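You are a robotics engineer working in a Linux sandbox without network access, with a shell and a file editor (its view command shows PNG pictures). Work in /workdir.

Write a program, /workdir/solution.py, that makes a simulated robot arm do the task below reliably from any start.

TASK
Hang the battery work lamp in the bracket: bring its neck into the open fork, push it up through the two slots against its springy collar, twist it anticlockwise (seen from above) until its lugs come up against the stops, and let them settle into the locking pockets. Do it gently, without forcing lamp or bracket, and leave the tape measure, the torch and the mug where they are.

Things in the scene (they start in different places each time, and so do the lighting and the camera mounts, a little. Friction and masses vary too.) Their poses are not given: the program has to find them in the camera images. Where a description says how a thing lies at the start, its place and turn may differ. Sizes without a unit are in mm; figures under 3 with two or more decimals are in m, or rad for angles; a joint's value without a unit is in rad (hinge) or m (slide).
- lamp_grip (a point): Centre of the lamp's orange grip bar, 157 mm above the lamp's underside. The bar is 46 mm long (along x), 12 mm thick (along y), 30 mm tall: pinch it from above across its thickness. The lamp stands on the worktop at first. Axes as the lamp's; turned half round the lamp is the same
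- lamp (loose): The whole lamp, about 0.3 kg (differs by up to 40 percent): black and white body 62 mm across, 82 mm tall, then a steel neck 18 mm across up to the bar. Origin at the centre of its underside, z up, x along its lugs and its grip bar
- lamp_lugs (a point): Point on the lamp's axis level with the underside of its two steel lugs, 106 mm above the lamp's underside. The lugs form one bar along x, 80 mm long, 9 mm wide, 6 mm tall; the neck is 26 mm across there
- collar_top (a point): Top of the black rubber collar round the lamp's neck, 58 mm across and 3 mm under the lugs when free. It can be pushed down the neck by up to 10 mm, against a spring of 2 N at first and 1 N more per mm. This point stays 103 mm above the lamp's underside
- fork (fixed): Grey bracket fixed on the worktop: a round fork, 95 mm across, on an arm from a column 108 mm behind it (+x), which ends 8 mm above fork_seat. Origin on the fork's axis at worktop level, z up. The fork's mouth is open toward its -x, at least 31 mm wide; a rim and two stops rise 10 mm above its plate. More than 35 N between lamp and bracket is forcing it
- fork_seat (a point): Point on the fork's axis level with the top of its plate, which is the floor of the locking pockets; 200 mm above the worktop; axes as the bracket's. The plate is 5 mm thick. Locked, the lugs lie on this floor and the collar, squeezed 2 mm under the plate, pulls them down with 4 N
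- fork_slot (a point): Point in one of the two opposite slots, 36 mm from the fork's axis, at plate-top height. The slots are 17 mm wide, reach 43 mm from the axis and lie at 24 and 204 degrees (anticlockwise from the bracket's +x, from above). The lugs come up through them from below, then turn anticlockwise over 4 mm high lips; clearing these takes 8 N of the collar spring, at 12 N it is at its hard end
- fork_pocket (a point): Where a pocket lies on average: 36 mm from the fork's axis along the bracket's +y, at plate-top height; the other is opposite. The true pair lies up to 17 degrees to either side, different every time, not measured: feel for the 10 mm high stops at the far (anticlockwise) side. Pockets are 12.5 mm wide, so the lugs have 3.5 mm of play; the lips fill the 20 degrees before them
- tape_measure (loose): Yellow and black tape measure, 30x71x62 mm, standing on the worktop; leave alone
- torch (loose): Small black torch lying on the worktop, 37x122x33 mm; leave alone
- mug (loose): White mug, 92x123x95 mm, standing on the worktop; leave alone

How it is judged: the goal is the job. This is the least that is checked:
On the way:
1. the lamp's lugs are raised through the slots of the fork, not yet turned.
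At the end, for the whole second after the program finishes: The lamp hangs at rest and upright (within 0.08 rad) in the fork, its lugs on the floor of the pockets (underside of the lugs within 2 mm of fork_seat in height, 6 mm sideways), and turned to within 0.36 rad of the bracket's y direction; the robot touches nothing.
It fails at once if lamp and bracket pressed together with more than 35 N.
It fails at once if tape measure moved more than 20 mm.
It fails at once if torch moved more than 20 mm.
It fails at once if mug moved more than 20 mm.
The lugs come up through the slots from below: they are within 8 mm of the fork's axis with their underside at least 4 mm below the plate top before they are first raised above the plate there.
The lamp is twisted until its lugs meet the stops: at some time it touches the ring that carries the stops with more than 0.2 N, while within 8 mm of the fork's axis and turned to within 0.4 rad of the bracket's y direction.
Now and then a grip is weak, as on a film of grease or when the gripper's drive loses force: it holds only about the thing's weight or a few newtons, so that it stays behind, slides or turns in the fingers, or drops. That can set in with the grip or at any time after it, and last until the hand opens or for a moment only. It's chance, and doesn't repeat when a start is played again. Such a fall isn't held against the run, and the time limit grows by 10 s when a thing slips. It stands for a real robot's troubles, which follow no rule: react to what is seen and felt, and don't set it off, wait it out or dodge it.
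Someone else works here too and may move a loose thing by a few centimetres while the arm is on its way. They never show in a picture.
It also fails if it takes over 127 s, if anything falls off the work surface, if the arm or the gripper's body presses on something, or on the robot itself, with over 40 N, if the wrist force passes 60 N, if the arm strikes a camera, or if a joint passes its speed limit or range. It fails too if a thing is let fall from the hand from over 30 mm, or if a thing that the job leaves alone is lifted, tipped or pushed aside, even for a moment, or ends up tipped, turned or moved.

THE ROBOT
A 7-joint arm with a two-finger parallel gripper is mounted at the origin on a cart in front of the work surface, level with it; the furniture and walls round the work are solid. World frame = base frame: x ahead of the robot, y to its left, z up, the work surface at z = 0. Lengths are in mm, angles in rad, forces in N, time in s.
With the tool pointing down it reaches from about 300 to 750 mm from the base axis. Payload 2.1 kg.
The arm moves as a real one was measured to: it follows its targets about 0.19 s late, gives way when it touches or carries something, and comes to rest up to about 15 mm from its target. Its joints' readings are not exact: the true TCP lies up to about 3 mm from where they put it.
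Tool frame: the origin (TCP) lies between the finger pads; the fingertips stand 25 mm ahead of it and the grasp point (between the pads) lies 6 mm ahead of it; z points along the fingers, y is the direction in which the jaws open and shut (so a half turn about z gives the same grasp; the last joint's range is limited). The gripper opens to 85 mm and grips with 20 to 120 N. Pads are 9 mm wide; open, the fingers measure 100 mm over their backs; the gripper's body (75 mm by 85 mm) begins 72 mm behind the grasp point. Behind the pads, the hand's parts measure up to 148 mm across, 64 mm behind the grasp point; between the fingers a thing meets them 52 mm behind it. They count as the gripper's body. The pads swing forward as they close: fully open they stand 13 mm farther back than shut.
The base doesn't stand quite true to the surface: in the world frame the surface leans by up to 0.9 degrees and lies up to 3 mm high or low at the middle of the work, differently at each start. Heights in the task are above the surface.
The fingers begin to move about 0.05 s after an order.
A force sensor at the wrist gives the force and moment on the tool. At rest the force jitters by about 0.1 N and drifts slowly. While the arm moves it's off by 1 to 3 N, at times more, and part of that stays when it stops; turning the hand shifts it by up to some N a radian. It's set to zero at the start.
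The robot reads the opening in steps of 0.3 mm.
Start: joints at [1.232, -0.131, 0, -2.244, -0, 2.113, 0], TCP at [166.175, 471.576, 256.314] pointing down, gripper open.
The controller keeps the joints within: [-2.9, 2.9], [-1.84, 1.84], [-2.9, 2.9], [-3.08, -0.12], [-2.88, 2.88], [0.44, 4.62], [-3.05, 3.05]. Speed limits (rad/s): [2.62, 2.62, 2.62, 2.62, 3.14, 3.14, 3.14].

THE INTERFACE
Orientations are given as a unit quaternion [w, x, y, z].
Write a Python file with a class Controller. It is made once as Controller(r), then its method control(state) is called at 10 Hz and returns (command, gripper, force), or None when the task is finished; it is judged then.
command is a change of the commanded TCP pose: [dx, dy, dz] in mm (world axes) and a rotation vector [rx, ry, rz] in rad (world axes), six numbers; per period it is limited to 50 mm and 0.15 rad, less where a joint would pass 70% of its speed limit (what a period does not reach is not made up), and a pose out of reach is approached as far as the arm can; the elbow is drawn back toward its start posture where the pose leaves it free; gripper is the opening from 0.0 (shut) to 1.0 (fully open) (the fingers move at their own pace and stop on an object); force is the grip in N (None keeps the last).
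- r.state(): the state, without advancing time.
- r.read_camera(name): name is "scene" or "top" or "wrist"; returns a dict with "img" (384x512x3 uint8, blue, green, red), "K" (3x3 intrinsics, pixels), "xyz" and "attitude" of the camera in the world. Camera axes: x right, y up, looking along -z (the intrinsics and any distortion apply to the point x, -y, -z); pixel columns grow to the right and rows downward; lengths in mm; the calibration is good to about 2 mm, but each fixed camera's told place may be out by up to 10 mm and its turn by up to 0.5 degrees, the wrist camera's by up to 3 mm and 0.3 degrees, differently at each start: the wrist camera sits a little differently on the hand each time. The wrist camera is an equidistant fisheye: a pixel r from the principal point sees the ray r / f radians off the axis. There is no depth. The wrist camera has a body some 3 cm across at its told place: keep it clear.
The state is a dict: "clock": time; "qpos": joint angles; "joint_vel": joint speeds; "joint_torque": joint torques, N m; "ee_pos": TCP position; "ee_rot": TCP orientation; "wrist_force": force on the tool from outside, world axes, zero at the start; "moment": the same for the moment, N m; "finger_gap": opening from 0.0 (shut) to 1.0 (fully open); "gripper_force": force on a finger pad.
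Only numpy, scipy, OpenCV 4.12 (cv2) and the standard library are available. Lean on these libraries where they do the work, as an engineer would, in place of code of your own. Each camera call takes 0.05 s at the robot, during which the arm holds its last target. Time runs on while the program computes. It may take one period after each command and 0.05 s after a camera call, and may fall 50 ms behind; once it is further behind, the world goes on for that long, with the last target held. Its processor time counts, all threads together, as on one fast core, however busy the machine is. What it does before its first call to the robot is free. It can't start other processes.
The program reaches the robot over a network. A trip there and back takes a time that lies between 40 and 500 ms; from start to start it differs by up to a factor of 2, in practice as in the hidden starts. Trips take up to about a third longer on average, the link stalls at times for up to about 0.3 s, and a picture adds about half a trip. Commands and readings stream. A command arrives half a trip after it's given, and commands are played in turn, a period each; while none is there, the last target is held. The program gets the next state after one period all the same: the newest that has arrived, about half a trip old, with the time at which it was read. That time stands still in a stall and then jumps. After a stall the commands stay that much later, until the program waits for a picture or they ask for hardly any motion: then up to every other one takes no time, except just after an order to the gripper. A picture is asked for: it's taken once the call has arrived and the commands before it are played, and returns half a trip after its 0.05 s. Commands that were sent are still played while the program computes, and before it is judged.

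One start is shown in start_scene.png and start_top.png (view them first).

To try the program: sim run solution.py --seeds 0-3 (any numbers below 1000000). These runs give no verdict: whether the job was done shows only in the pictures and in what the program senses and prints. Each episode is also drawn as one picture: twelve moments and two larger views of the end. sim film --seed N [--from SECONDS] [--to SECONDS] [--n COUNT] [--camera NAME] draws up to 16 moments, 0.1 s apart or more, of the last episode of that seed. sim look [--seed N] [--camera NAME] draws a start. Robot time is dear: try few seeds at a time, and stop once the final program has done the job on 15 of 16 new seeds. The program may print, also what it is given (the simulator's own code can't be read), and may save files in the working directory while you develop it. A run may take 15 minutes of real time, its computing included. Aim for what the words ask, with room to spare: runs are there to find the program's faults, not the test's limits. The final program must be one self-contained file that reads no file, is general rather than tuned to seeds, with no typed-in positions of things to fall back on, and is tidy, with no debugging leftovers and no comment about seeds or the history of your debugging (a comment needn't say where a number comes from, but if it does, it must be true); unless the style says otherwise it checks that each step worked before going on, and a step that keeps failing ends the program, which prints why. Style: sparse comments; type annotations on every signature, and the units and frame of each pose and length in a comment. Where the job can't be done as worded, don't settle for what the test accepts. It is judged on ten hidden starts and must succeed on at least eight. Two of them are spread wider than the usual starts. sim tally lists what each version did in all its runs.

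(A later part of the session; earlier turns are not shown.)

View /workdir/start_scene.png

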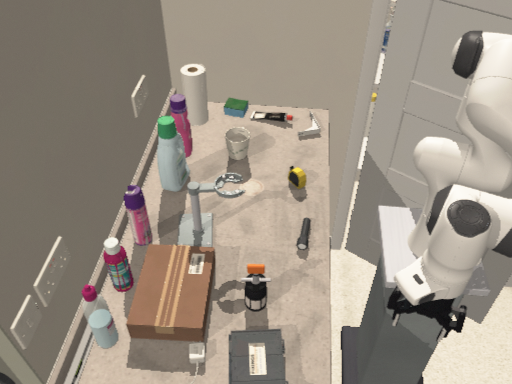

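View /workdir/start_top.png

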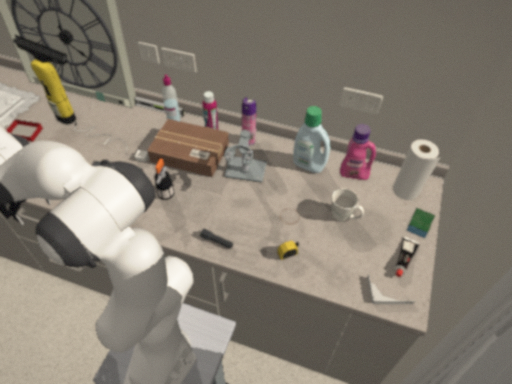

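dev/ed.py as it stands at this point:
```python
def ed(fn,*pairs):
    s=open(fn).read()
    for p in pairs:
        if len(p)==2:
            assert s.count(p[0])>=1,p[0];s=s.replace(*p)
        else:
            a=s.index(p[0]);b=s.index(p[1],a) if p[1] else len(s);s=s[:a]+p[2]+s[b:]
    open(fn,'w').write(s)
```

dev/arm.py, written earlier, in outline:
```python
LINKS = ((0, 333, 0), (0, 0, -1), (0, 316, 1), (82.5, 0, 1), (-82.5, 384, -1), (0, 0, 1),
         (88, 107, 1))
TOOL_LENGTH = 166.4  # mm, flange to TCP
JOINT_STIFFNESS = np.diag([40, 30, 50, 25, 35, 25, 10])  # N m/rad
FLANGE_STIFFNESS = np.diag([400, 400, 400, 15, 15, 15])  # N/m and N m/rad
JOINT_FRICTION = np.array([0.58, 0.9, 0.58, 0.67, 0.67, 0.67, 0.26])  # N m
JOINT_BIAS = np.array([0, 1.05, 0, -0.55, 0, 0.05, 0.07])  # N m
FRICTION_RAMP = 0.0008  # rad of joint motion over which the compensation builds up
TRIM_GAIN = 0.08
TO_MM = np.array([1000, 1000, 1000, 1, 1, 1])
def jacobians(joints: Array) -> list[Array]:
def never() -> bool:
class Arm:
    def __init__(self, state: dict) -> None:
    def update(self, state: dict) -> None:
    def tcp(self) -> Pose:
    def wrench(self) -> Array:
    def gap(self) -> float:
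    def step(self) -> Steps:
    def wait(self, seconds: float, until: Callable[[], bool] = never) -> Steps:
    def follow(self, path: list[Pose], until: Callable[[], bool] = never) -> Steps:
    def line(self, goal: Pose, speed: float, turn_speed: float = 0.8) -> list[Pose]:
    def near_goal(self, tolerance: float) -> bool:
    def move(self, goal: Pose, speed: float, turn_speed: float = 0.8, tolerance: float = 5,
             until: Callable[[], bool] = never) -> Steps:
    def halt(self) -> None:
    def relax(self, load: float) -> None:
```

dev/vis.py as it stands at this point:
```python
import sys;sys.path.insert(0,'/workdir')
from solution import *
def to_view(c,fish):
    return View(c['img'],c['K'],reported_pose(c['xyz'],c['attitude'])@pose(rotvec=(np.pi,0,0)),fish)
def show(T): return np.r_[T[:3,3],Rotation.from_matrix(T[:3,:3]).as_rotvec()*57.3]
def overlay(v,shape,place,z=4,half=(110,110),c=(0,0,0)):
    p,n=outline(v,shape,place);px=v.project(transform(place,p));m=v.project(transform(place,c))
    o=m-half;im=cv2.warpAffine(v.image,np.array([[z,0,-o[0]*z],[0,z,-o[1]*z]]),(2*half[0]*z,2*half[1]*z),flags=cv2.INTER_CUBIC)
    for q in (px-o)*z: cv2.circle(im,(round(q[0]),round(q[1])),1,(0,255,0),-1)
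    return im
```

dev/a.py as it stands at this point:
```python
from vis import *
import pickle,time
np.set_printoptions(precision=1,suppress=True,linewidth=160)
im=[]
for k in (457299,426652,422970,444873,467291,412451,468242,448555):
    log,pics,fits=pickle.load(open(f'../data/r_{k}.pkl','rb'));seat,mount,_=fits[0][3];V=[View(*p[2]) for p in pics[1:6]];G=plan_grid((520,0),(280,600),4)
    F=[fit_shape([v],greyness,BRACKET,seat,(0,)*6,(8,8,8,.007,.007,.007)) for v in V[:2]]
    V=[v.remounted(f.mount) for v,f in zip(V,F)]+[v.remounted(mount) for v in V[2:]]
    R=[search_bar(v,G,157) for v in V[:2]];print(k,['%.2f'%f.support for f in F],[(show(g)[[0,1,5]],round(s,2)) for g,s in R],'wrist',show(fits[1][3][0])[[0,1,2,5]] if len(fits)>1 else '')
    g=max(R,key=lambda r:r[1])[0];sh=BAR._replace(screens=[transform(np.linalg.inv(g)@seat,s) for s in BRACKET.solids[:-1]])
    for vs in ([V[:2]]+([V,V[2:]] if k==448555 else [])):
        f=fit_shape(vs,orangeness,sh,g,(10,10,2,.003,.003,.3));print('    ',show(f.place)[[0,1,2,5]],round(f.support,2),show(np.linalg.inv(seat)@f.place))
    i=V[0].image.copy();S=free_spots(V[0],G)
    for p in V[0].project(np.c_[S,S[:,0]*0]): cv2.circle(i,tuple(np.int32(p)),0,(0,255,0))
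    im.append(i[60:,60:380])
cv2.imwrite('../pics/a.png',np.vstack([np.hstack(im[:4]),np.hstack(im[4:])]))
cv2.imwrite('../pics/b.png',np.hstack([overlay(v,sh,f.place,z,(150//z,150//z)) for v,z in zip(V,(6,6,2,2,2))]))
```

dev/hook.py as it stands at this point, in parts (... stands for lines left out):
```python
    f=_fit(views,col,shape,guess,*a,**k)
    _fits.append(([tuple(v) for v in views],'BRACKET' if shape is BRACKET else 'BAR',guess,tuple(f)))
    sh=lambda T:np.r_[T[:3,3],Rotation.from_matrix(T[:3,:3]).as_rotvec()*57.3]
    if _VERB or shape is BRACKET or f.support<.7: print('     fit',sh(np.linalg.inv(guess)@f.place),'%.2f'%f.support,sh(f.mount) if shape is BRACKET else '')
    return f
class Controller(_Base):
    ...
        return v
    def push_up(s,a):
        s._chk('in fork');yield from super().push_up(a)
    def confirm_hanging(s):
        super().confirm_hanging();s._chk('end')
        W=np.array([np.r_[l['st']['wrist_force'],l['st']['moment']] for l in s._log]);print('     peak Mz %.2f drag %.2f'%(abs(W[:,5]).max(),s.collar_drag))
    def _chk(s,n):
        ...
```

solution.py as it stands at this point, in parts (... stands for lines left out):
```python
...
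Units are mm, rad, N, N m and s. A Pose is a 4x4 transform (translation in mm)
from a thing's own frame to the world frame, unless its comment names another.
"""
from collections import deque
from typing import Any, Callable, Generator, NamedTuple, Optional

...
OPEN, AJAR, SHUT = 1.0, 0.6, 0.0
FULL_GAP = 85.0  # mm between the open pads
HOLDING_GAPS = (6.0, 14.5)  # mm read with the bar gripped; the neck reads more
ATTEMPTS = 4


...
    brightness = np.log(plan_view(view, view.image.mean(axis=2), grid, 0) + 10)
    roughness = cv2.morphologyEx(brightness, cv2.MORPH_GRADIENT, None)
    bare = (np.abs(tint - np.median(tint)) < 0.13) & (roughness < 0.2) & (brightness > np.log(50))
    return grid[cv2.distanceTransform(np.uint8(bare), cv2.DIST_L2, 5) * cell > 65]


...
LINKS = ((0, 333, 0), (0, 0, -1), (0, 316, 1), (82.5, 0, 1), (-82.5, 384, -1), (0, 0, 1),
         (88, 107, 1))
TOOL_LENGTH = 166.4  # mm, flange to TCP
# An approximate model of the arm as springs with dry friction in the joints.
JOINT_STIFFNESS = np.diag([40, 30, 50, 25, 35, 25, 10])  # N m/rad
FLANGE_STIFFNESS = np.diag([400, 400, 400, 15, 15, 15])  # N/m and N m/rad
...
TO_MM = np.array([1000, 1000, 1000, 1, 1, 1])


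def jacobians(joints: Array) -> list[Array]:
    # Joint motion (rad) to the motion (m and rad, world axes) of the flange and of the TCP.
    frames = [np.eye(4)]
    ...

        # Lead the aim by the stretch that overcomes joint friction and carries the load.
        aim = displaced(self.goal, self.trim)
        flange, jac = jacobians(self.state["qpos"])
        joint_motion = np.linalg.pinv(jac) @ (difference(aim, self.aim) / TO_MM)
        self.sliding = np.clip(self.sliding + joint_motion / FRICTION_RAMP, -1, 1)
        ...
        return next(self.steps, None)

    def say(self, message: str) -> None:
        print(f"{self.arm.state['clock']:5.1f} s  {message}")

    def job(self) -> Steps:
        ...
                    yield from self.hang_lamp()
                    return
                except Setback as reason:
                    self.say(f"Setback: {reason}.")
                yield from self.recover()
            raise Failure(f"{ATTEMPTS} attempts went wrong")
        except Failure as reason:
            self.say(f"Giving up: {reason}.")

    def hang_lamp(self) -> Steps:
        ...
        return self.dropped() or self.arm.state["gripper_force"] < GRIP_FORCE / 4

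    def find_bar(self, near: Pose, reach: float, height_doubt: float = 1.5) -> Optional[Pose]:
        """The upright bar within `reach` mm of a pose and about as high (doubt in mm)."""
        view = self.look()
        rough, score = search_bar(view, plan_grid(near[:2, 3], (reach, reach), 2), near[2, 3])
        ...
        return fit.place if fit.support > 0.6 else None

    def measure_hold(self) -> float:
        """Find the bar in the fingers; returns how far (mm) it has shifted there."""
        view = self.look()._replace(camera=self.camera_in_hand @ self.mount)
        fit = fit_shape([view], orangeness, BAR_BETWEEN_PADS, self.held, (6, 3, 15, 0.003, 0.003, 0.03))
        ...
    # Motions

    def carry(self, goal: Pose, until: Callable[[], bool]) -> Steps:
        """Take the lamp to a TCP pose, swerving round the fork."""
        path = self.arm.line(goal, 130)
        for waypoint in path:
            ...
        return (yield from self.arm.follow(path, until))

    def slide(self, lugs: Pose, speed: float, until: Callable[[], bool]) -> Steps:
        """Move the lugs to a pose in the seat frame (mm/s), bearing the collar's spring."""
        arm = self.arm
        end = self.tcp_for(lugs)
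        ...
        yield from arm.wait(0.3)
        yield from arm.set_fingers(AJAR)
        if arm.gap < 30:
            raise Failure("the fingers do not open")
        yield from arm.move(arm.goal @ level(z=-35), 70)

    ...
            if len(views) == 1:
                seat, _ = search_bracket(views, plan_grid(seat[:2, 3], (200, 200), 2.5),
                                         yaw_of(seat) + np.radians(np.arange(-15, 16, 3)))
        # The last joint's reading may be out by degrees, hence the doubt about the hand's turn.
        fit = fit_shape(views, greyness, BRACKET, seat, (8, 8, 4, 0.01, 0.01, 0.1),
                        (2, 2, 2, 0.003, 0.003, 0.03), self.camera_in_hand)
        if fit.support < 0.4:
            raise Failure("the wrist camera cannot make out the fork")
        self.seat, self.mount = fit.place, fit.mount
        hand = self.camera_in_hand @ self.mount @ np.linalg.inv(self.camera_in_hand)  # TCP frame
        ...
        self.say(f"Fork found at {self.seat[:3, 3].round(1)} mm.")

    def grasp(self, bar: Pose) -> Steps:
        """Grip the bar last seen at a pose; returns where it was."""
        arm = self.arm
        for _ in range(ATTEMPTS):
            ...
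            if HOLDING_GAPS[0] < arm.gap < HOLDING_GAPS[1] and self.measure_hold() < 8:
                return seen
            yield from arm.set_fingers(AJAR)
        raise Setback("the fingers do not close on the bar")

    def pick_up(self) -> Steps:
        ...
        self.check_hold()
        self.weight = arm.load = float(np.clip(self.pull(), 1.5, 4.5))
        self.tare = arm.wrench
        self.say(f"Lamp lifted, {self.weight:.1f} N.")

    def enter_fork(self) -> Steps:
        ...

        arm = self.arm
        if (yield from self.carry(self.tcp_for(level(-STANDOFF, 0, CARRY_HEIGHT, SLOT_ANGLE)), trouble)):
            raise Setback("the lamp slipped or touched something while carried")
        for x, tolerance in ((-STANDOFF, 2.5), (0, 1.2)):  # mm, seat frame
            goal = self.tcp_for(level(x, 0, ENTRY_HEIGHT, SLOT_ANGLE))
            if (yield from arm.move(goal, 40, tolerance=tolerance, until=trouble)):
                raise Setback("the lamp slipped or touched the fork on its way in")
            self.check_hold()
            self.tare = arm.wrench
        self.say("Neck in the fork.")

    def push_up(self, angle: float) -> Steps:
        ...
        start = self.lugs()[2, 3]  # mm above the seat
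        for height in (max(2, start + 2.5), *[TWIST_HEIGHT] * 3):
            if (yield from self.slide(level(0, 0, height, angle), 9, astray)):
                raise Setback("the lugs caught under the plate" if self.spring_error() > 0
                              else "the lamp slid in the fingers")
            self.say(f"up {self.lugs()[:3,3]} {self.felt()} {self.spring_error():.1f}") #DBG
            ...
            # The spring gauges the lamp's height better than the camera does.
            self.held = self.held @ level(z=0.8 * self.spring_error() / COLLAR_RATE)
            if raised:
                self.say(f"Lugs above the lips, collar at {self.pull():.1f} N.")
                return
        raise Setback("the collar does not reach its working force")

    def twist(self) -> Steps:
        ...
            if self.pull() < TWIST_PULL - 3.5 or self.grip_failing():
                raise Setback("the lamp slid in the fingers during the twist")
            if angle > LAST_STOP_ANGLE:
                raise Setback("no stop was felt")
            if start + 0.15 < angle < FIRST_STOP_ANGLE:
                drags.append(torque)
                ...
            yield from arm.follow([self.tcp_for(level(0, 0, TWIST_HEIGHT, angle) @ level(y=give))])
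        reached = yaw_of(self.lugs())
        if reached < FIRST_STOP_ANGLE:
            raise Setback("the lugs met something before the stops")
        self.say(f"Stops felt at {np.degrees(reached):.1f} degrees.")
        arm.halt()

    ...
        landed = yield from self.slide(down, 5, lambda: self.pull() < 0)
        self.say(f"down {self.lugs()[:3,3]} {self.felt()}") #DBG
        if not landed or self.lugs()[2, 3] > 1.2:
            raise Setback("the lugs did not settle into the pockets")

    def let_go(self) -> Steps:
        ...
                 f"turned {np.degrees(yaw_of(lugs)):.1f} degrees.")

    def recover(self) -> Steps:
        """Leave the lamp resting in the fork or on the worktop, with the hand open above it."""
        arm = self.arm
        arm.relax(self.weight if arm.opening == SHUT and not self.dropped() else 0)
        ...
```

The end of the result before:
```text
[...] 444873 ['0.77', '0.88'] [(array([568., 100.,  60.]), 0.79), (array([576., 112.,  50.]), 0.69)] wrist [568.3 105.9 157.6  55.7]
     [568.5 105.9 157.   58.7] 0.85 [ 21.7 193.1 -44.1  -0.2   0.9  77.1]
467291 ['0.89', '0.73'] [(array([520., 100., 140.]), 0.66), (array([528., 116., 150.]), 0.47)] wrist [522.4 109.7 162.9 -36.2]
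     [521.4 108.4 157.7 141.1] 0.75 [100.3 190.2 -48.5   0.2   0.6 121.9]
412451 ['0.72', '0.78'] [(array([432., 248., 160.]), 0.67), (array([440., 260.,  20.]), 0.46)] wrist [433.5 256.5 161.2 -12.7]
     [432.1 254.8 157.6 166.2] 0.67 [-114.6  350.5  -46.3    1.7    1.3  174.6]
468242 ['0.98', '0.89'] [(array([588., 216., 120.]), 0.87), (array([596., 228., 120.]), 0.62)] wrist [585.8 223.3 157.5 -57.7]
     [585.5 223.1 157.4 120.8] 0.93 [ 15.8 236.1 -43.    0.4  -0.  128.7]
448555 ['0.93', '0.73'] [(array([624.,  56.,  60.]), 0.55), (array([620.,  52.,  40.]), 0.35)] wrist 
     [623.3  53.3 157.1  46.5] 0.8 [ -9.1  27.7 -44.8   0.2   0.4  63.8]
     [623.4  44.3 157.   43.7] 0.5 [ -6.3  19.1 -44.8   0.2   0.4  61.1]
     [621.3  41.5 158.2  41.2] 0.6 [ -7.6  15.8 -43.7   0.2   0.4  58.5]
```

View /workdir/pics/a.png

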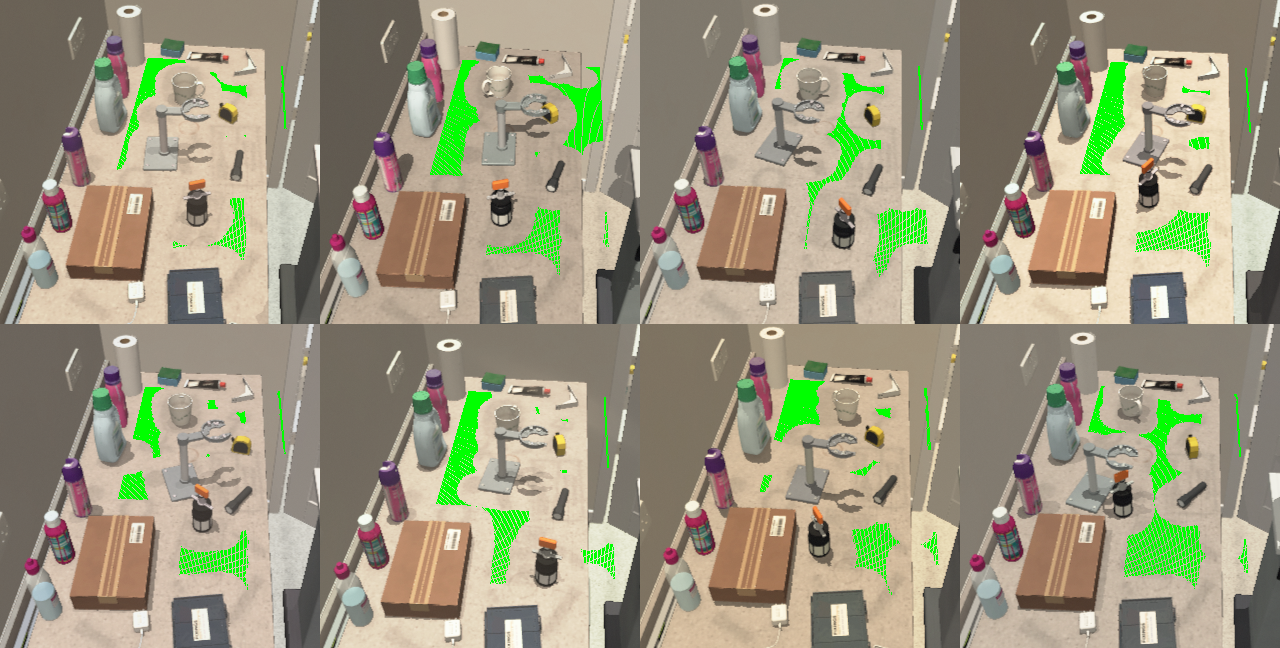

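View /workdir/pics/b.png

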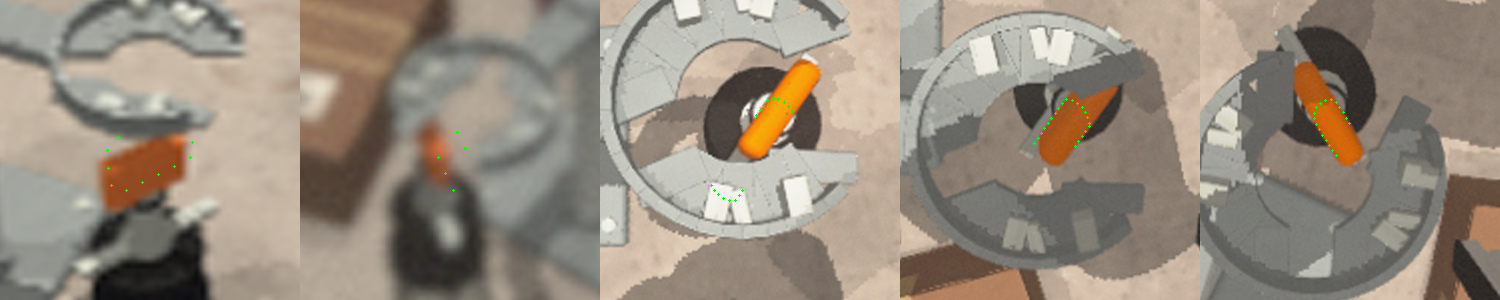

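```bash
cd /workdir/dev; python3 - <<'E'
from ed import ed
ed('top.py',("ATTEMPTS = 4","ATTEMPTS = 5"),
("    return grid[cv2.distanceTransform(np.uint8(bare), cv2.DIST_L2, 5) * cell > 65]","    bare = np.pad(bare[1:-1, 1:-1], 1)\n    return grid[cv2.distanceTransform(np.uint8(bare), cv2.DIST_L2, 5) * cell > 65]"))
ed('arm.py',("def jacobians","def never",'''def joint_frames(joints: Array) -> Array:
    # World poses of the seven joints (the last is the flange) and of the TCP.
    frames = [np.eye(4)]
    for (a, d, alpha), angle in zip(LINKS, joints):
        frames.append(frames[-1] @ pose((a, 0, 0), (alpha * np.pi / 2, 0, 0)) @ level(z=d, yaw=angle))
    return np.array(frames[1:] + [frames[-1] @ level(z=TOOL_LENGTH)])


def jacobians(frames: Array) -> list[Array]:
    # Joint motion (rad) to the motion (m and rad, world axes) of the flange and of the TCP.
    axes, origins = frames[:7, :3, 2], frames[:7, :3, 3]
    return [np.hstack([np.cross(axes, point - origins) / 1000, axes]).T
            for point in frames[6:, :3, 3]]


def reachable(joints: Array, waypoints: list[Pose]) -> bool:
    """Whether the arm can pass through these TCP poses with its wrist in open space."""
    for waypoint in waypoints:
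        for remaining in (*range(12, 0, -1), 1):
            frames = joint_frames(joints)
            change = difference(waypoint, frames[-1]) / TO_MM / remaining
            elbow_up = np.vstack([jacobians(frames)[1], np.eye(7)[2]])
            joints = joints + np.linalg.solve(elbow_up, np.r_[change, -0.2 * joints[2]])
            wrist = frames[5:7, :3, 3]  # mm, world frame
            radii = np.linalg.norm(wrist[:, :2], axis=1)
            if (np.any(joints < JOINT_RANGE[0] + 0.1) or np.any(joints > JOINT_RANGE[1] - 0.1)
                    or radii.min() < 210 or radii.max() > 720 or wrist[:, 2].min() < 150):
                return False
    return True


'''),("jacobians(self.state[\"qpos\"])","jacobians(joint_frames(self.state[\"qpos\"]))"),
("# An approximate","JOINT_RANGE = np.array([[-2.9, -1.84, -2.9, -3.08, -2.88, 0.44, -3.05],\n                        [2.9, 1.84, 2.9, -0.12, 2.88, 4.62, 3.05]])  # rad\n# An approximate"))
E
cat > bottom.py <<'E'
# ---------------------------------------------------------------- planning

GRIP = pose((0, 0, TCP_OVER_BAR), (np.pi, 0, 0))  # the gripping TCP in the bar's frame
# Boxes round the hand when ajar: centre and half size, mm, TCP frame.
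HAND_BOXES = np.array([((0, 0, 6), (6, 35, 19)),  # pads
                       ((0, 0, -20), (14, 45, 7)),  # fingers
                       ((0, 0, -46), (20, 70, 20)),  # linkage
                       ((0, 0, -160), (42, 60, 94)),  # body
                       ((-67, 6, -150), (22, 22, 22))])  # camera
BRACKET_POINTS = np.vstack([np.linspace(solid, np.roll(solid, shift, axis=0), 6).reshape(-1, 3)
                            for solid in BRACKET.solids + BRACKET.screens
                            for shift in (2, len(solid) // 2)])  # mm, seat frame
DRAW_LIFT = 7.0  # mm the lamp is raised to be drawn out from under the fork


def collar_pull(height: float) -> float:
    # N, with the lugs `height` mm above the seat.
    return float(np.clip(SEATED_PULL + COLLAR_RATE * height, 0, 12))


def off_axis(place: Pose, seat: Pose) -> float:
    # mm from the fork's axis.
    return float(np.linalg.norm(place[:2, 3] - seat[:2, 3]))


def hand_clears(tcp: Pose, seat: Pose) -> bool:
    points = transform(np.linalg.inv(tcp) @ seat, BRACKET_POINTS)[:, None]  # mm, TCP frame
    outside = np.maximum(np.abs(points - HAND_BOXES[:, 0]) - HAND_BOXES[:, 1], 0)
    return bool(np.linalg.norm(outside, axis=2).min() > 4)


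class Extraction(NamedTuple):
    bar: Pose
    grip: Pose  # the TCP in the bar's frame
    outside: Pose  # the TCP with the lamp drawn clear of the fork
    overhead: Pose  # the TCP where the hand can turn freely


def plan_extraction(standing: Pose, seat: Pose, joints: Array) -> Optional[Extraction]:
    """The least slanted grip that draws a standing bar lengthwise out from under the fork."""
    for slant, turn, side in product(np.radians(range(0, 86, 5)), (0, np.pi), (-1, 1)):
        bar = standing @ level(yaw=turn)
        grip = pose(rotvec=(0, side * slant, 0)) @ level(z=10 * np.sin(slant)) @ GRIP
        track = [bar @ level(side * x) for x in range(0, 41, 10)]  # bar poses
        while off_axis(track[-1], seat) < max(85, off_axis(track[-2], seat)):
            track.append(track[-1] @ level(side * 10))
        x, y = (np.linalg.inv(seat) @ track)[1:, :2, 3].T  # mm, seat frame
        meets_foot = np.any((x > 25) & (np.abs(y) < 110))
        outside = track[-1] @ level(z=DRAW_LIFT) @ grip
        overhead = level(z=150) @ outside
        passed = ([place @ level(z=DRAW_LIFT) @ grip for place in track]
                  + [level(z=z) @ outside for z in range(0, 150, 15)])  # TCP poses
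        if (not meets_foot and all(hand_clears(tcp, seat) for tcp in passed)
                and reachable(joints, [overhead, outside, bar @ grip])):
            return Extraction(bar, grip, outside, overhead)
    return None


# -------------------------------------------------------------------- task

WORKSPACE = plan_grid((520, 0), (280, 600), 4)  # searched for things
EASY_REACH = plan_grid((500, 0), (190, 330), 4)  # searched for room to put the lamp down


class Controller:
    def __init__(self, r: Any) -> None:
        self.robot = r
        self.arm = Arm(r.state())
        # Each true camera in the frame of the told one.
        self.mounts = {camera: np.eye(4) for camera in ("scene", "top", "wrist")}
        self.camera_in_hand = np.eye(4)  # told wrist camera in the TCP frame
        self.hand_turn = np.eye(4)  # reported TCP in the frame of the true hand
        self.grip = GRIP  # TCP in the bar's frame, raised if the fingers catch the neck
        self.seat = np.eye(4)  # fork seat
        self.spots = np.empty((0, 2))  # world x, y (mm) where the lamp may be put down
        self.stand: Optional[Pose] = None  # grip bar where the lamp last stood
        self.hanging: Optional[Pose] = None  # grip bar while the lamp is left in the fork
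        self.held = np.linalg.inv(GRIP)  # grip bar in the TCP frame
        self.tare = np.zeros(6)  # wrench with nothing touched
        self.weight = 3.0  # N
        self.collar_drag = 0.12  # N m against the twist
        self.steps = self.job()

    def control(self, state: dict) -> Optional[Command]:
        self.arm.update(state)
        return next(self.steps, None)

    def say(self, message: str) -> None:
        print(f"{self.arm.state['clock']:5.1f} s  {message}")

    def job(self) -> Steps:
        try:
            yield from self.survey()
            for _ in range(ATTEMPTS):
                try:
                    yield from self.hang_lamp()
                    return
                except Setback as reason:
                    self.say(f"Setback: {reason}.")
                yield from self.recover()
            raise Failure(f"{ATTEMPTS} attempts went wrong")
        except Failure as reason:
            self.say(f"Giving up: {reason}.")

    def hang_lamp(self) -> Steps:
        if self.hanging is None:
            yield from self.pick_up()
            yield from self.enter_fork()
            yield from self.push_up(SLOT_ANGLE)
        else:
            yield from self.grasp(self.hanging)
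            self.tare[2] -= self.weight
            yield from self.push_up(yaw_of(self.lugs()))
        yield from self.twist()
        yield from self.settle_in_pockets()
        yield from self.let_go()

    # Sensing

    def look(self, camera: str = "wrist") -> View:
        shot = self.robot.read_camera(camera)
        told = reported_pose(shot["xyz"], shot["attitude"]) @ pose(rotvec=(np.pi, 0, 0))
        return View(shot["img"], shot["K"], told @ self.mounts[camera], fisheye=camera == "wrist")

    def lugs(self) -> Pose:
        # The held lamp's lugs in the seat frame.
        return np.linalg.inv(self.seat) @ self.arm.tcp @ self.held @ level(z=-BAR_OVER_LUGS)

    def tcp_for(self, lugs: Pose) -> Pose:
        # The TCP pose that puts the held lamp's lugs at a pose in the seat frame.
        return self.seat @ lugs @ level(z=BAR_OVER_LUGS) @ np.linalg.inv(self.held)

    def standing(self, place: Pose) -> Pose:
        # The bar of a lamp that stands on the worktop with the x, y and yaw of a pose.
        local = np.linalg.inv(self.seat) @ place
        return self.seat @ level(*local[:2, 3], BAR_HEIGHT - SEAT_HEIGHT, yaw_of(local))

    def felt(self) -> Array:
        return self.arm.wrench - self.tare

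    def pull(self) -> float:
        return -self.felt()[2]

    def spring_error(self) -> float:
        # N of pull beyond what the collar should give at the lugs' present height.
        return self.pull() - collar_pull(self.lugs()[2, 3])

    def bumped(self) -> bool:
        return np.linalg.norm(self.felt()[:3]) > 6

    def empty_handed(self) -> bool:
        return self.arm.opening != SHUT or self.arm.gap < HOLDING_GAPS[0]

    def grip_failing(self) -> bool:
        return self.empty_handed() or self.arm.state["gripper_force"] < GRIP_FORCE / 3

    def in_trouble(self) -> bool:
        return self.bumped() or self.grip_failing()

    def find_bar(self, near: Pose, reach: float, height_doubt: float = 1.5) -> Optional[Pose]:
        """The upright bar within `reach` mm of a pose and about as high (doubt in mm)."""
        view = self.look()
        rough, score = search_bar(view, plan_grid(near[:2, 3], (reach, reach), 2), near[2, 3])
        if score < 0.3:
            return None
        rough, near = np.linalg.inv(self.seat) @ (rough, near)  # seat frame
        yaw = yaw_of(near) + (yaw_of(rough) - yaw_of(near) + np.pi / 2) % np.pi - np.pi / 2
        guess = self.seat @ level(*rough[:2, 3], near[2, 3], yaw)
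        fit = fit_shape([view], orangeness, BAR, guess, (10, 10, height_doubt, 0.003, 0.003, 0.2))
        return fit.place if fit.support > 0.6 else None

    def find_bar_by_fork(self) -> Optional[Pose]:
        """The bar of a lamp that stands where the fork may hide part of it."""
        views = [self.look(camera) for camera in self.mounts]
        grid = plan_grid(self.seat[:2, 3], (160, 160), 2)
        fits = []
        for view in views:
            rough, score = search_bar(view, grid, BAR_HEIGHT)
            if score > 0.15:
                guess = self.standing(rough)
                fork = [transform(np.linalg.inv(guess) @ self.seat, solid)
                        for solid in BRACKET.solids[:-1]]
                fits.append(fit_shape(views, orangeness, BAR._replace(screens=fork), guess,
                                      (10, 10, 1, 0.003, 0.003, 0.3)))
        best = max(fits, key=lambda fit: fit.support, default=None)
        return best.place if best is not None and best.support > 0.5 else None

    def measure_hold(self) -> float:
        """Find the bar in the fingers; returns how far (mm) it has shifted there."""
        view = self.look()._replace(camera=self.camera_in_hand @ self.mounts["wrist"])
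        fit = fit_shape([view], orangeness, BAR_BETWEEN_PADS, self.held,
                        (6, 3, 15, 0.003, 0.003, 0.03))
        if fit.support < 0.6:
            return np.inf
        shift = np.linalg.norm(difference(fit.place, self.held)[:3])
        self.held = fit.place
        return float(shift)

    def check_hold(self) -> None:
        if self.grip_failing() or self.measure_hold() > 3:
            raise Setback("the grip weakened or the lamp slipped in it")

    # Motions

    def close_on(self, bar: Pose) -> Steps:
        """Shut the fingers; returns whether they hold the bar."""
        self.tare = self.arm.wrench
        yield from self.arm.set_fingers(SHUT)
        self.held = np.linalg.inv(self.arm.tcp) @ bar
        return HOLDING_GAPS[0] < self.arm.gap < HOLDING_GAPS[1]

    def release(self) -> Steps:
        arm = self.arm
        arm.relax(0)
        yield from arm.wait(0.3)
        yield from arm.set_fingers(AJAR)
        if arm.gap < 30:
            raise Failure("the fingers do not open")
        yield from arm.move(arm.goal @ level(z=-35), 70)

    def rise(self, height: float) -> Steps:
        # height: mm of the TCP above the seat.
        missing = self.seat[2, 3] + height - self.arm.goal[2, 3]
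        if missing > 10:
            yield from self.arm.move(level(z=missing) @ self.arm.goal, 150)

    def carry(self, goal: Pose, until: Callable[[], bool]) -> Steps:
        """Take the lamp to a TCP pose, swerving round the fork."""
        path = self.arm.line(goal, 130)
        for waypoint in path:
            offset = (waypoint @ self.held)[:2, 3] - self.seat[:2, 3]  # mm, world axes
            waypoint[:2, 3] += offset * max(0, (STANDOFF - 3) / np.linalg.norm(offset) - 1)
        return (yield from self.arm.follow(path, until))

    def slide(self, lugs: Pose, speed: float, until: Callable[[], bool]) -> Steps:
        """Move the lugs to a pose in the seat frame (mm/s), bearing the collar's spring."""
        arm = self.arm
        end = self.tcp_for(lugs)
        for goal in arm.line(end, speed, 0.2) + [end] * 6:
            arm.load = self.weight + collar_pull(lugs[2, 3] + goal[2, 3] - end[2, 3])
            if (yield from arm.follow([goal], until)):
                return True
        return until()

    def rest_on_fork(self) -> Steps:
        """Lower the lugs; returns whether the fork took the lamp's load."""
        lugs = self.lugs()
        below = level(*lugs[:2, 3], -5, yaw_of(lugs) - 0.02)  # seat frame
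        return (yield from self.slide(below, 5, lambda: self.pull() < 0))

    def set_down(self) -> Steps:
        """Stand the lamp on the nearest free spot."""
        arm = self.arm
        bar = arm.goal @ self.held
        spots = self.spots[np.linalg.norm(self.spots - self.seat[:2, 3], axis=1) > STANDOFF + 25]
        if self.stand is not None and not self.crowded(self.stand):
            spots = np.vstack([spots, self.stand[:2, 3]])
        if len(spots) == 0:
            raise Failure("there is no free spot to put the lamp down")
        shift = min(spots - bar[:2, 3], key=np.linalg.norm)  # mm, world axes
        self.stand = self.standing(level(*shift) @ bar)
        yield from self.carry(level(*shift) @ arm.goal, self.empty_handed)
        landed = self.stand @ np.linalg.inv(self.held)  # TCP pose
        self.tare = arm.wrench
        if arm.goal[2, 3] > landed[2, 3] + 6:
            if not (yield from arm.move(level(z=6) @ landed, 60, until=self.bumped)):
                yield from arm.move(level(z=-6) @ landed, 10, tolerance=10,
                                    until=lambda: self.pull() < -0.7 * self.weight)

    # Steps

    def survey(self) -> Steps:
        """Find the fork, and calibrate the cameras on it."""
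        self.camera_in_hand = np.linalg.inv(self.arm.tcp) @ self.look().camera
        fixed = {camera: self.look(camera) for camera in ("scene", "top")}
        seat, score = search_bracket(list(fixed.values()), WORKSPACE, np.radians(range(-78, 79, 6)))
        if score < 0.15:
            raise Failure("the fixed cameras do not show the bracket")
        for _ in range(2):
            fit = yield from self.inspect_fork(seat)
            seat = fit.place
            if fit.support > 0.5:
                break
        else:
            raise Failure("the wrist camera cannot make out the fork")
        self.seat, self.mounts["wrist"] = seat, fit.mount
        hand = self.camera_in_hand @ fit.mount @ np.linalg.inv(self.camera_in_hand)  # TCP frame
        self.hand_turn = level(yaw=-yaw_of(hand))
        for camera, view in fixed.items():
            fit = fit_shape([view], greyness, BRACKET, seat, (0,) * 6, (8, 8, 8, 0.007, 0.007, 0.007))
            if fit.support > 0.6:
                self.mounts[camera] = fit.mount
        self.spots = free_spots(fixed["scene"].remounted(self.mounts["scene"]), EASY_REACH)
        self.say(f"Fork found at {seat[:3, 3].round(1)} mm.")

    def inspect_fork(self, seat: Pose) -> Steps:
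        """Fit the seat and the wrist camera's mount to three close views; returns the Fit."""
        views = []
        for yaw, ahead in ((np.pi / 2, 90), (np.pi / 2, 10), (SLOT_ANGLE, 10)):  # rad, mm
            yield from self.arm.move(seat @ level(yaw=yaw) @ level(ahead, 0, 55) @ GRIP, 250)
            views.append(self.look())
            if len(views) == 1:
                seat, _ = search_bracket(views, plan_grid(seat[:2, 3], (200, 200), 2.5),
                                         yaw_of(seat) + np.radians(range(-15, 16, 3)))
        # The last joint's reading may be out by degrees, hence the doubt about the hand's turn.
        return fit_shape(views, greyness, BRACKET, seat, (8, 8, 4, 0.01, 0.01, 0.1),
                         (2, 2, 2, 0.003, 0.003, 0.03), self.camera_in_hand)

    def crowded(self, bar: Pose) -> bool:
        return off_axis(bar, self.seat) < STANDOFF or not hand_clears(bar @ self.grip, self.seat)

    def locate_lamp(self) -> Steps:
        """Hover over the standing lamp; returns its bar's pose."""
        self.arm.opening = AJAR
        yield from self.rise(65)
        for camera in ("scene", "top", "wrist"):
            rough, score = search_bar(self.look(camera), WORKSPACE, BAR_HEIGHT)
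            if score < 0.15:
                continue
            near = self.standing(level(*rough[:3, 3], yaw_of(self.seat) + SLOT_ANGLE))
            yield from self.arm.move(near @ level(30, 0, 95) @ GRIP, 220)
            bar = self.find_bar(near, 160)
            if off_axis(near if bar is None else bar, self.seat) < STANDOFF:
                bar = self.find_bar_by_fork()
            if bar is not None:
                return bar
        raise Failure("no upright lamp is in sight")

    def extract(self, bar: Pose) -> Steps:
        """Move the lamp, its bar at a pose too near the fork, to open ground."""
        arm = self.arm
        self.say("The lamp stands under the fork; drawing it out.")
        yield from self.rise(120)
        plan = plan_extraction(bar, self.seat, arm.state["qpos"])
        if plan is None:
            raise Failure("the hand cannot reach the lamp under the fork")
        upright = arm.goal  # TCP pose
        yield from arm.move(plan.overhead, 150, 0.5)
        self.tare = arm.wrench
        gripping = plan.bar @ plan.grip @ self.hand_turn  # TCP pose
        blocked = ((yield from arm.move(plan.outside, 80, tolerance=3, until=self.bumped))
                   or (yield from arm.move(gripping, 40, tolerance=2, until=self.bumped)))
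        if not blocked and (yield from self.close_on(plan.bar)):
            arm.load = self.weight
            yield from arm.move(level(z=DRAW_LIFT) @ gripping, 20, tolerance=2.5)
        else:
            arm.relax(0)
            yield from arm.set_fingers(AJAR)
        yield from arm.move(plan.outside, 40)
        yield from arm.move(level(z=75) @ arm.goal, 70)
        if not self.empty_handed():
            yield from self.set_down()
        yield from self.release()
        yield from self.rise(120)
        yield from arm.move(upright, 150, 0.5)

    def grasp(self, bar: Pose) -> Steps:
        """Grip the bar last seen at a pose; returns where it was."""
        arm = self.arm
        for _ in range(ATTEMPTS):
            grip = self.grip @ self.hand_turn  # bar frame
            yield from arm.move(bar @ level(z=35) @ grip, 100, tolerance=3)
            seen = self.find_bar(bar, 100)
            if seen is None or (self.hanging is None and self.crowded(seen)):
                raise Setback("the lamp is no longer where it can be gripped")
            shift = difference(seen, bar)
            bar = seen
            if np.linalg.norm(shift[:2]) > 6 or abs(shift[5]) > 0.15:
                continue
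            self.tare = arm.wrench
            if (yield from arm.move(bar @ grip, 50, tolerance=1.5, until=self.bumped)):
                arm.halt()
                continue
            seen = self.find_bar(bar, 60)
            if seen is None or np.linalg.norm(difference(seen @ grip, arm.tcp)[:2]) > 4:
                continue
            if (yield from self.close_on(seen)) and self.measure_hold() < 8:
                return seen
            if arm.gap > HOLDING_GAPS[1]:
                self.grip = level(z=3) @ self.grip
            yield from arm.set_fingers(AJAR)
        raise Setback("the fingers do not close on the bar")

    def pick_up(self) -> Steps:
        arm = self.arm
        bar = yield from self.locate_lamp()
        if self.crowded(bar):
            yield from self.extract(bar)
            bar = yield from self.locate_lamp()
            if self.crowded(bar):
                raise Setback("the lamp is still under the fork")
        self.stand = yield from self.grasp(bar)
        arm.load = self.weight
        # A short lift first shows a weak grip before the lamp has far to fall.
        yield from arm.move(level(z=14) @ arm.goal, 40, until=self.grip_failing)
        self.check_hold()
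        self.weight = arm.load = float(np.clip(self.pull(), 1.5, 4.5))
        lifted = level(z=CARRY_HEIGHT - self.lugs()[2, 3]) @ arm.goal  # TCP pose
        yield from arm.move(lifted, 70, until=self.grip_failing)
        self.check_hold()
        self.tare = arm.wrench
        self.say(f"Lamp lifted, {self.weight:.1f} N.")

    def enter_fork(self) -> Steps:
        before_mouth = self.tcp_for(level(-STANDOFF, 0, CARRY_HEIGHT, SLOT_ANGLE))
        if (yield from self.carry(before_mouth, self.in_trouble)):
            raise Setback("the lamp slipped or touched something while carried")
        for x, tolerance in ((-STANDOFF, 2.5), (-0.5, 1.2)):  # mm, seat frame
            goal = self.tcp_for(level(x, 0, ENTRY_HEIGHT, SLOT_ANGLE))
            if (yield from self.arm.move(goal, 40, tolerance=tolerance, until=self.in_trouble)):
                raise Setback("the lamp slipped or touched the fork on its way in")
            self.check_hold()
            self.tare = self.arm.wrench
        self.say("Neck in the fork.")

    def push_up(self, angle: float) -> Steps:
        """Raise the lugs, turned by `angle` (rad, seat frame), above the lips."""
        def astray() -> bool:
            error = self.spring_error()
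            lifted = self.lugs()[2, 3] > start + 2
            return error > 5 or (lifted and error < -4) or self.grip_failing()

        start = self.lugs()[2, 3]  # mm above the seat
        for height in (max(2, start + 3), *[TWIST_HEIGHT] * 3):
            if (yield from self.slide(level(-0.5, 0, height, angle), 9, astray)):
                raise Setback("the lugs caught under the plate" if self.spring_error() > 5
                              else "the grip gave way against the collar")
            raised = -1 < self.pull() - TWIST_PULL < 1.5
            # The spring gauges the lamp's height better than the camera does.
            self.held = self.held @ level(z=0.8 * self.spring_error() / COLLAR_RATE)
            if raised:
                self.say(f"Lugs above the lips, collar at {self.pull():.1f} N.")
                return
        raise Setback("the collar does not reach its working force")

    def twist(self) -> Steps:
        arm = self.arm
        angle = start = yaw_of(self.lugs())  # rad, seat frame
        drags = []  # N m, felt while turning freely
        free_force = self.felt()[:3]  # N, world axes, before a stop is touched
        give = 0.0  # mm along the lamp's y
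        arm.trim_gain[5] = 0
        while (torque := self.tare[5] - arm.wrenches[-1][5]) < self.collar_drag + STOP_TORQUE:
            if self.pull() < TWIST_PULL - 4 or self.grip_failing():
                raise Setback("the grip gave way during the twist")
            if angle > LAST_STOP_ANGLE:
                raise Setback("no stop was felt")
            if start + 0.15 < angle < FIRST_STOP_ANGLE:
                drags.append(torque)
                self.collar_drag = float(np.median(drags))
            touching = angle > FIRST_STOP_ANGLE and torque > self.collar_drag + STOP_TORQUE / 4
            if touching:
                # Giving way lets the first stop steer the other lug onto its own.
                push = (self.felt()[:3] - free_force) @ (arm.tcp @ self.held)[:3, 1]
                give = float(np.clip(give + 0.2 * push * arm.fresh, -5, 5))
            else:
                free_force += 0.2 * (self.felt()[:3] - free_force)
            arm.trim_gain[:2] = 0 if touching else 2 * TRIM_GAIN
            pace = 0.003 if touching else np.clip((FIRST_STOP_ANGLE - angle) / 6, 0.007, 0.02)
            angle += pace * arm.fresh
            yield from arm.follow([self.tcp_for(level(0, 0, TWIST_HEIGHT, angle) @ level(y=give))])
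        reached = yaw_of(self.lugs())
        if reached < FIRST_STOP_ANGLE:
            raise Setback("the lugs met something before the stops")
        arm.halt()
        self.say(f"Stops felt at {np.degrees(reached):.1f} degrees.")

    def settle_in_pockets(self) -> Steps:
        if not (yield from self.rest_on_fork()) or self.lugs()[2, 3] > 1.2:
            raise Setback("the lugs did not settle into the pockets")
        self.say(f"Lugs landed {self.lugs()[2, 3]:+.1f} mm from the seat's height.")

    def let_go(self) -> Steps:
        left_at = self.arm.tcp @ self.held  # bar pose
        yield from self.release()
        self.hanging = self.find_bar(left_at, 40, height_doubt=6)
        if self.hanging is None:
            raise Setback("the lamp did not stay in the fork")
        sideways = off_axis(self.hanging @ level(z=-BAR_OVER_LUGS), self.seat)  # mm
        angle = yaw_of(np.linalg.inv(self.seat) @ self.hanging)  # rad, seat frame
        if sideways > 4.5 or not FIRST_STOP_ANGLE < angle < LAST_STOP_ANGLE:
            raise Setback("the lamp hangs askew")
        self.say(f"Done: the lamp hangs {sideways:.1f} mm from the fork's axis, "
                 f"turned {np.degrees(angle):.1f} degrees.")

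    def recover(self) -> Steps:
        """Leave the lamp resting in the fork or on the worktop, with the hand open above it."""
        arm = self.arm
        arm.relax(0 if self.empty_handed() else self.weight)
        yield from arm.wait(0.4)
        if not self.empty_handed():
            self.measure_hold()
        lugs = self.lugs()
        distance = np.linalg.norm(lugs[:2, 3])  # mm from the fork's axis
        if not self.empty_handed():
            if distance < 10 and yaw_of(lugs) > SUPPORTED_ANGLE:
                yield from self.rest_on_fork()
            else:
                if distance < 10 and lugs[2, 3] > ENTRY_HEIGHT + 5:
                    for height in (lugs[2, 3], ENTRY_HEIGHT):
                        yield from self.slide(level(0, 0, height, SLOT_ANGLE), 15, self.empty_handed)
                if distance < STANDOFF - 10:
                    outside = self.tcp_for(level(-STANDOFF, 0, ENTRY_HEIGHT, SLOT_ANGLE))
                    yield from arm.move(outside, 60, until=self.empty_handed)
                if not self.empty_handed():
                    yield from self.set_down()
        yield from self.release()
        in_fork = self.seat @ level(0, 0, BAR_OVER_LUGS + 2, yaw_of(lugs))  # bar pose
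        self.hanging = self.find_bar(in_fork, 40) if off_axis(arm.goal, self.seat) < 20 else None
E
sed -i 's/^from collections import deque/from collections import deque\nfrom itertools import product/' top.py
python3 - <<'E'
from ed import ed
ed('hook.py',("    def confirm_hanging(s):\n        super().confirm_hanging();","    def let_go(s):\n        yield from super().let_go();"),("if _VERB or shape is BRACKET or f.support<.7","if _VERB or f.support<.7"))
E
cat top.py arm.py bottom.py > ../solution.py
cat > a.py <<'E'
from vis import *
import time
np.set_printoptions(precision=1,suppress=True,linewidth=160)
def ik(T):
    q=np.array([0,.1,0,-2,0,2.1,0.])
    for _ in range(20):
        f=joint_frames(q);q=q+np.linalg.solve(np.vstack([jacobians(f)[1],np.eye(7)[2]]),np.r_[difference(T,f[-1])/TO_MM*.6,-q[2]])
    return q
for seat in (level(623,24,200,-.3),level(540,-50,200,0),level(480,-120,200,.2)):
  for b in ((-9,28,63),(-20,-5,62),(0,0,24),(0,60,10),(0,60,80),(-40,70,140),(20,90,30),(0,0,90)):
    bar=seat@level(b[0],b[1],-43,np.radians(b[2]));t=time.time()
    p=plan_extraction(bar,seat,ik(seat@level(b[0],b[1],105,.42)@level(30)@GRIP))
    print(seat[0,3],b,None if p is None else (round(np.degrees(np.arctan2(-p.grip[0,2],-p.grip[2,2]))),round(np.degrees(yaw_of(p.bar))),p.outside[:3,3]),'%.2f'%(time.time()-t))
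E
python3 a.py
```

```text
623.0 (-9, 28, 63) (-85, 46, array([528. , -44. , 166.3])) 0.40
623.0 (-20, -5, 62) (-75, 45, array([535.2, -41.7, 170.6])) 0.13
623.0 (0, 0, 24) None 0.19
623.0 (0, 60, 10) (85, 173, array([535.7,  94.6, 166.3])) 0.19
623.0 (0, 60, 80) (15, 63, array([661.2, 121.2, 182. ])) 0.07
623.0 (-40, 70, 140) (0, 123, array([583.8, 136.3, 180. ])) 0.04
623.0 (20, 90, 30) None 0.10
623.0 (0, 0, 90) (-85, 73, array([588.8, -86.7, 166.3])) 0.19
540.0 (-9, 28, 63) (70, 63, array([573.6,  61.6, 172.7])) 0.16
540.0 (-20, -5, 62) (-75, 62, array([ 475.5, -138.7,  170.6])) 0.12
540.0 (0, 0, 24) None 0.18
540.0 (0, 60, 10) None 0.15
540.0 (0, 60, 80) (15, 80, array([547.8,  54.1, 182. ])) 0.08
540.0 (-40, 70, 140) (0, 140, array([469.4,  45.7, 180. ])) 0.05
540.0 (20, 90, 30) None 0.09
540.0 (0, 0, 90) (-85, 90, array([ 540. , -165.9,  166.3])) 0.20
480.0 (-9, 28, 63) (70, 74, array([490.8,  -3.9, 172.7])) 0.18
480.0 (-20, -5, 62) (-75, 73, array([ 434.4, -219.7,  170.6])) 0.12
480.0 (0, 0, 24) (-85, 35, array([ 385.6, -187.2,  166.3])) 0.13
480.0 (0, 60, 10) None 0.15
480.0 (0, 60, 80) (15, 91, array([466.9, -16.4, 182. ])) 0.08
480.0 (-40, 70, 140) (0, 151, array([391.8, -40.2, 180. ])) 0.04
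480.0 (20, 90, 30) None 0.09
480.0 (0, 0, 90) (-85, 101, array([ 503. , -233.6,  166.3])) 0.17
```

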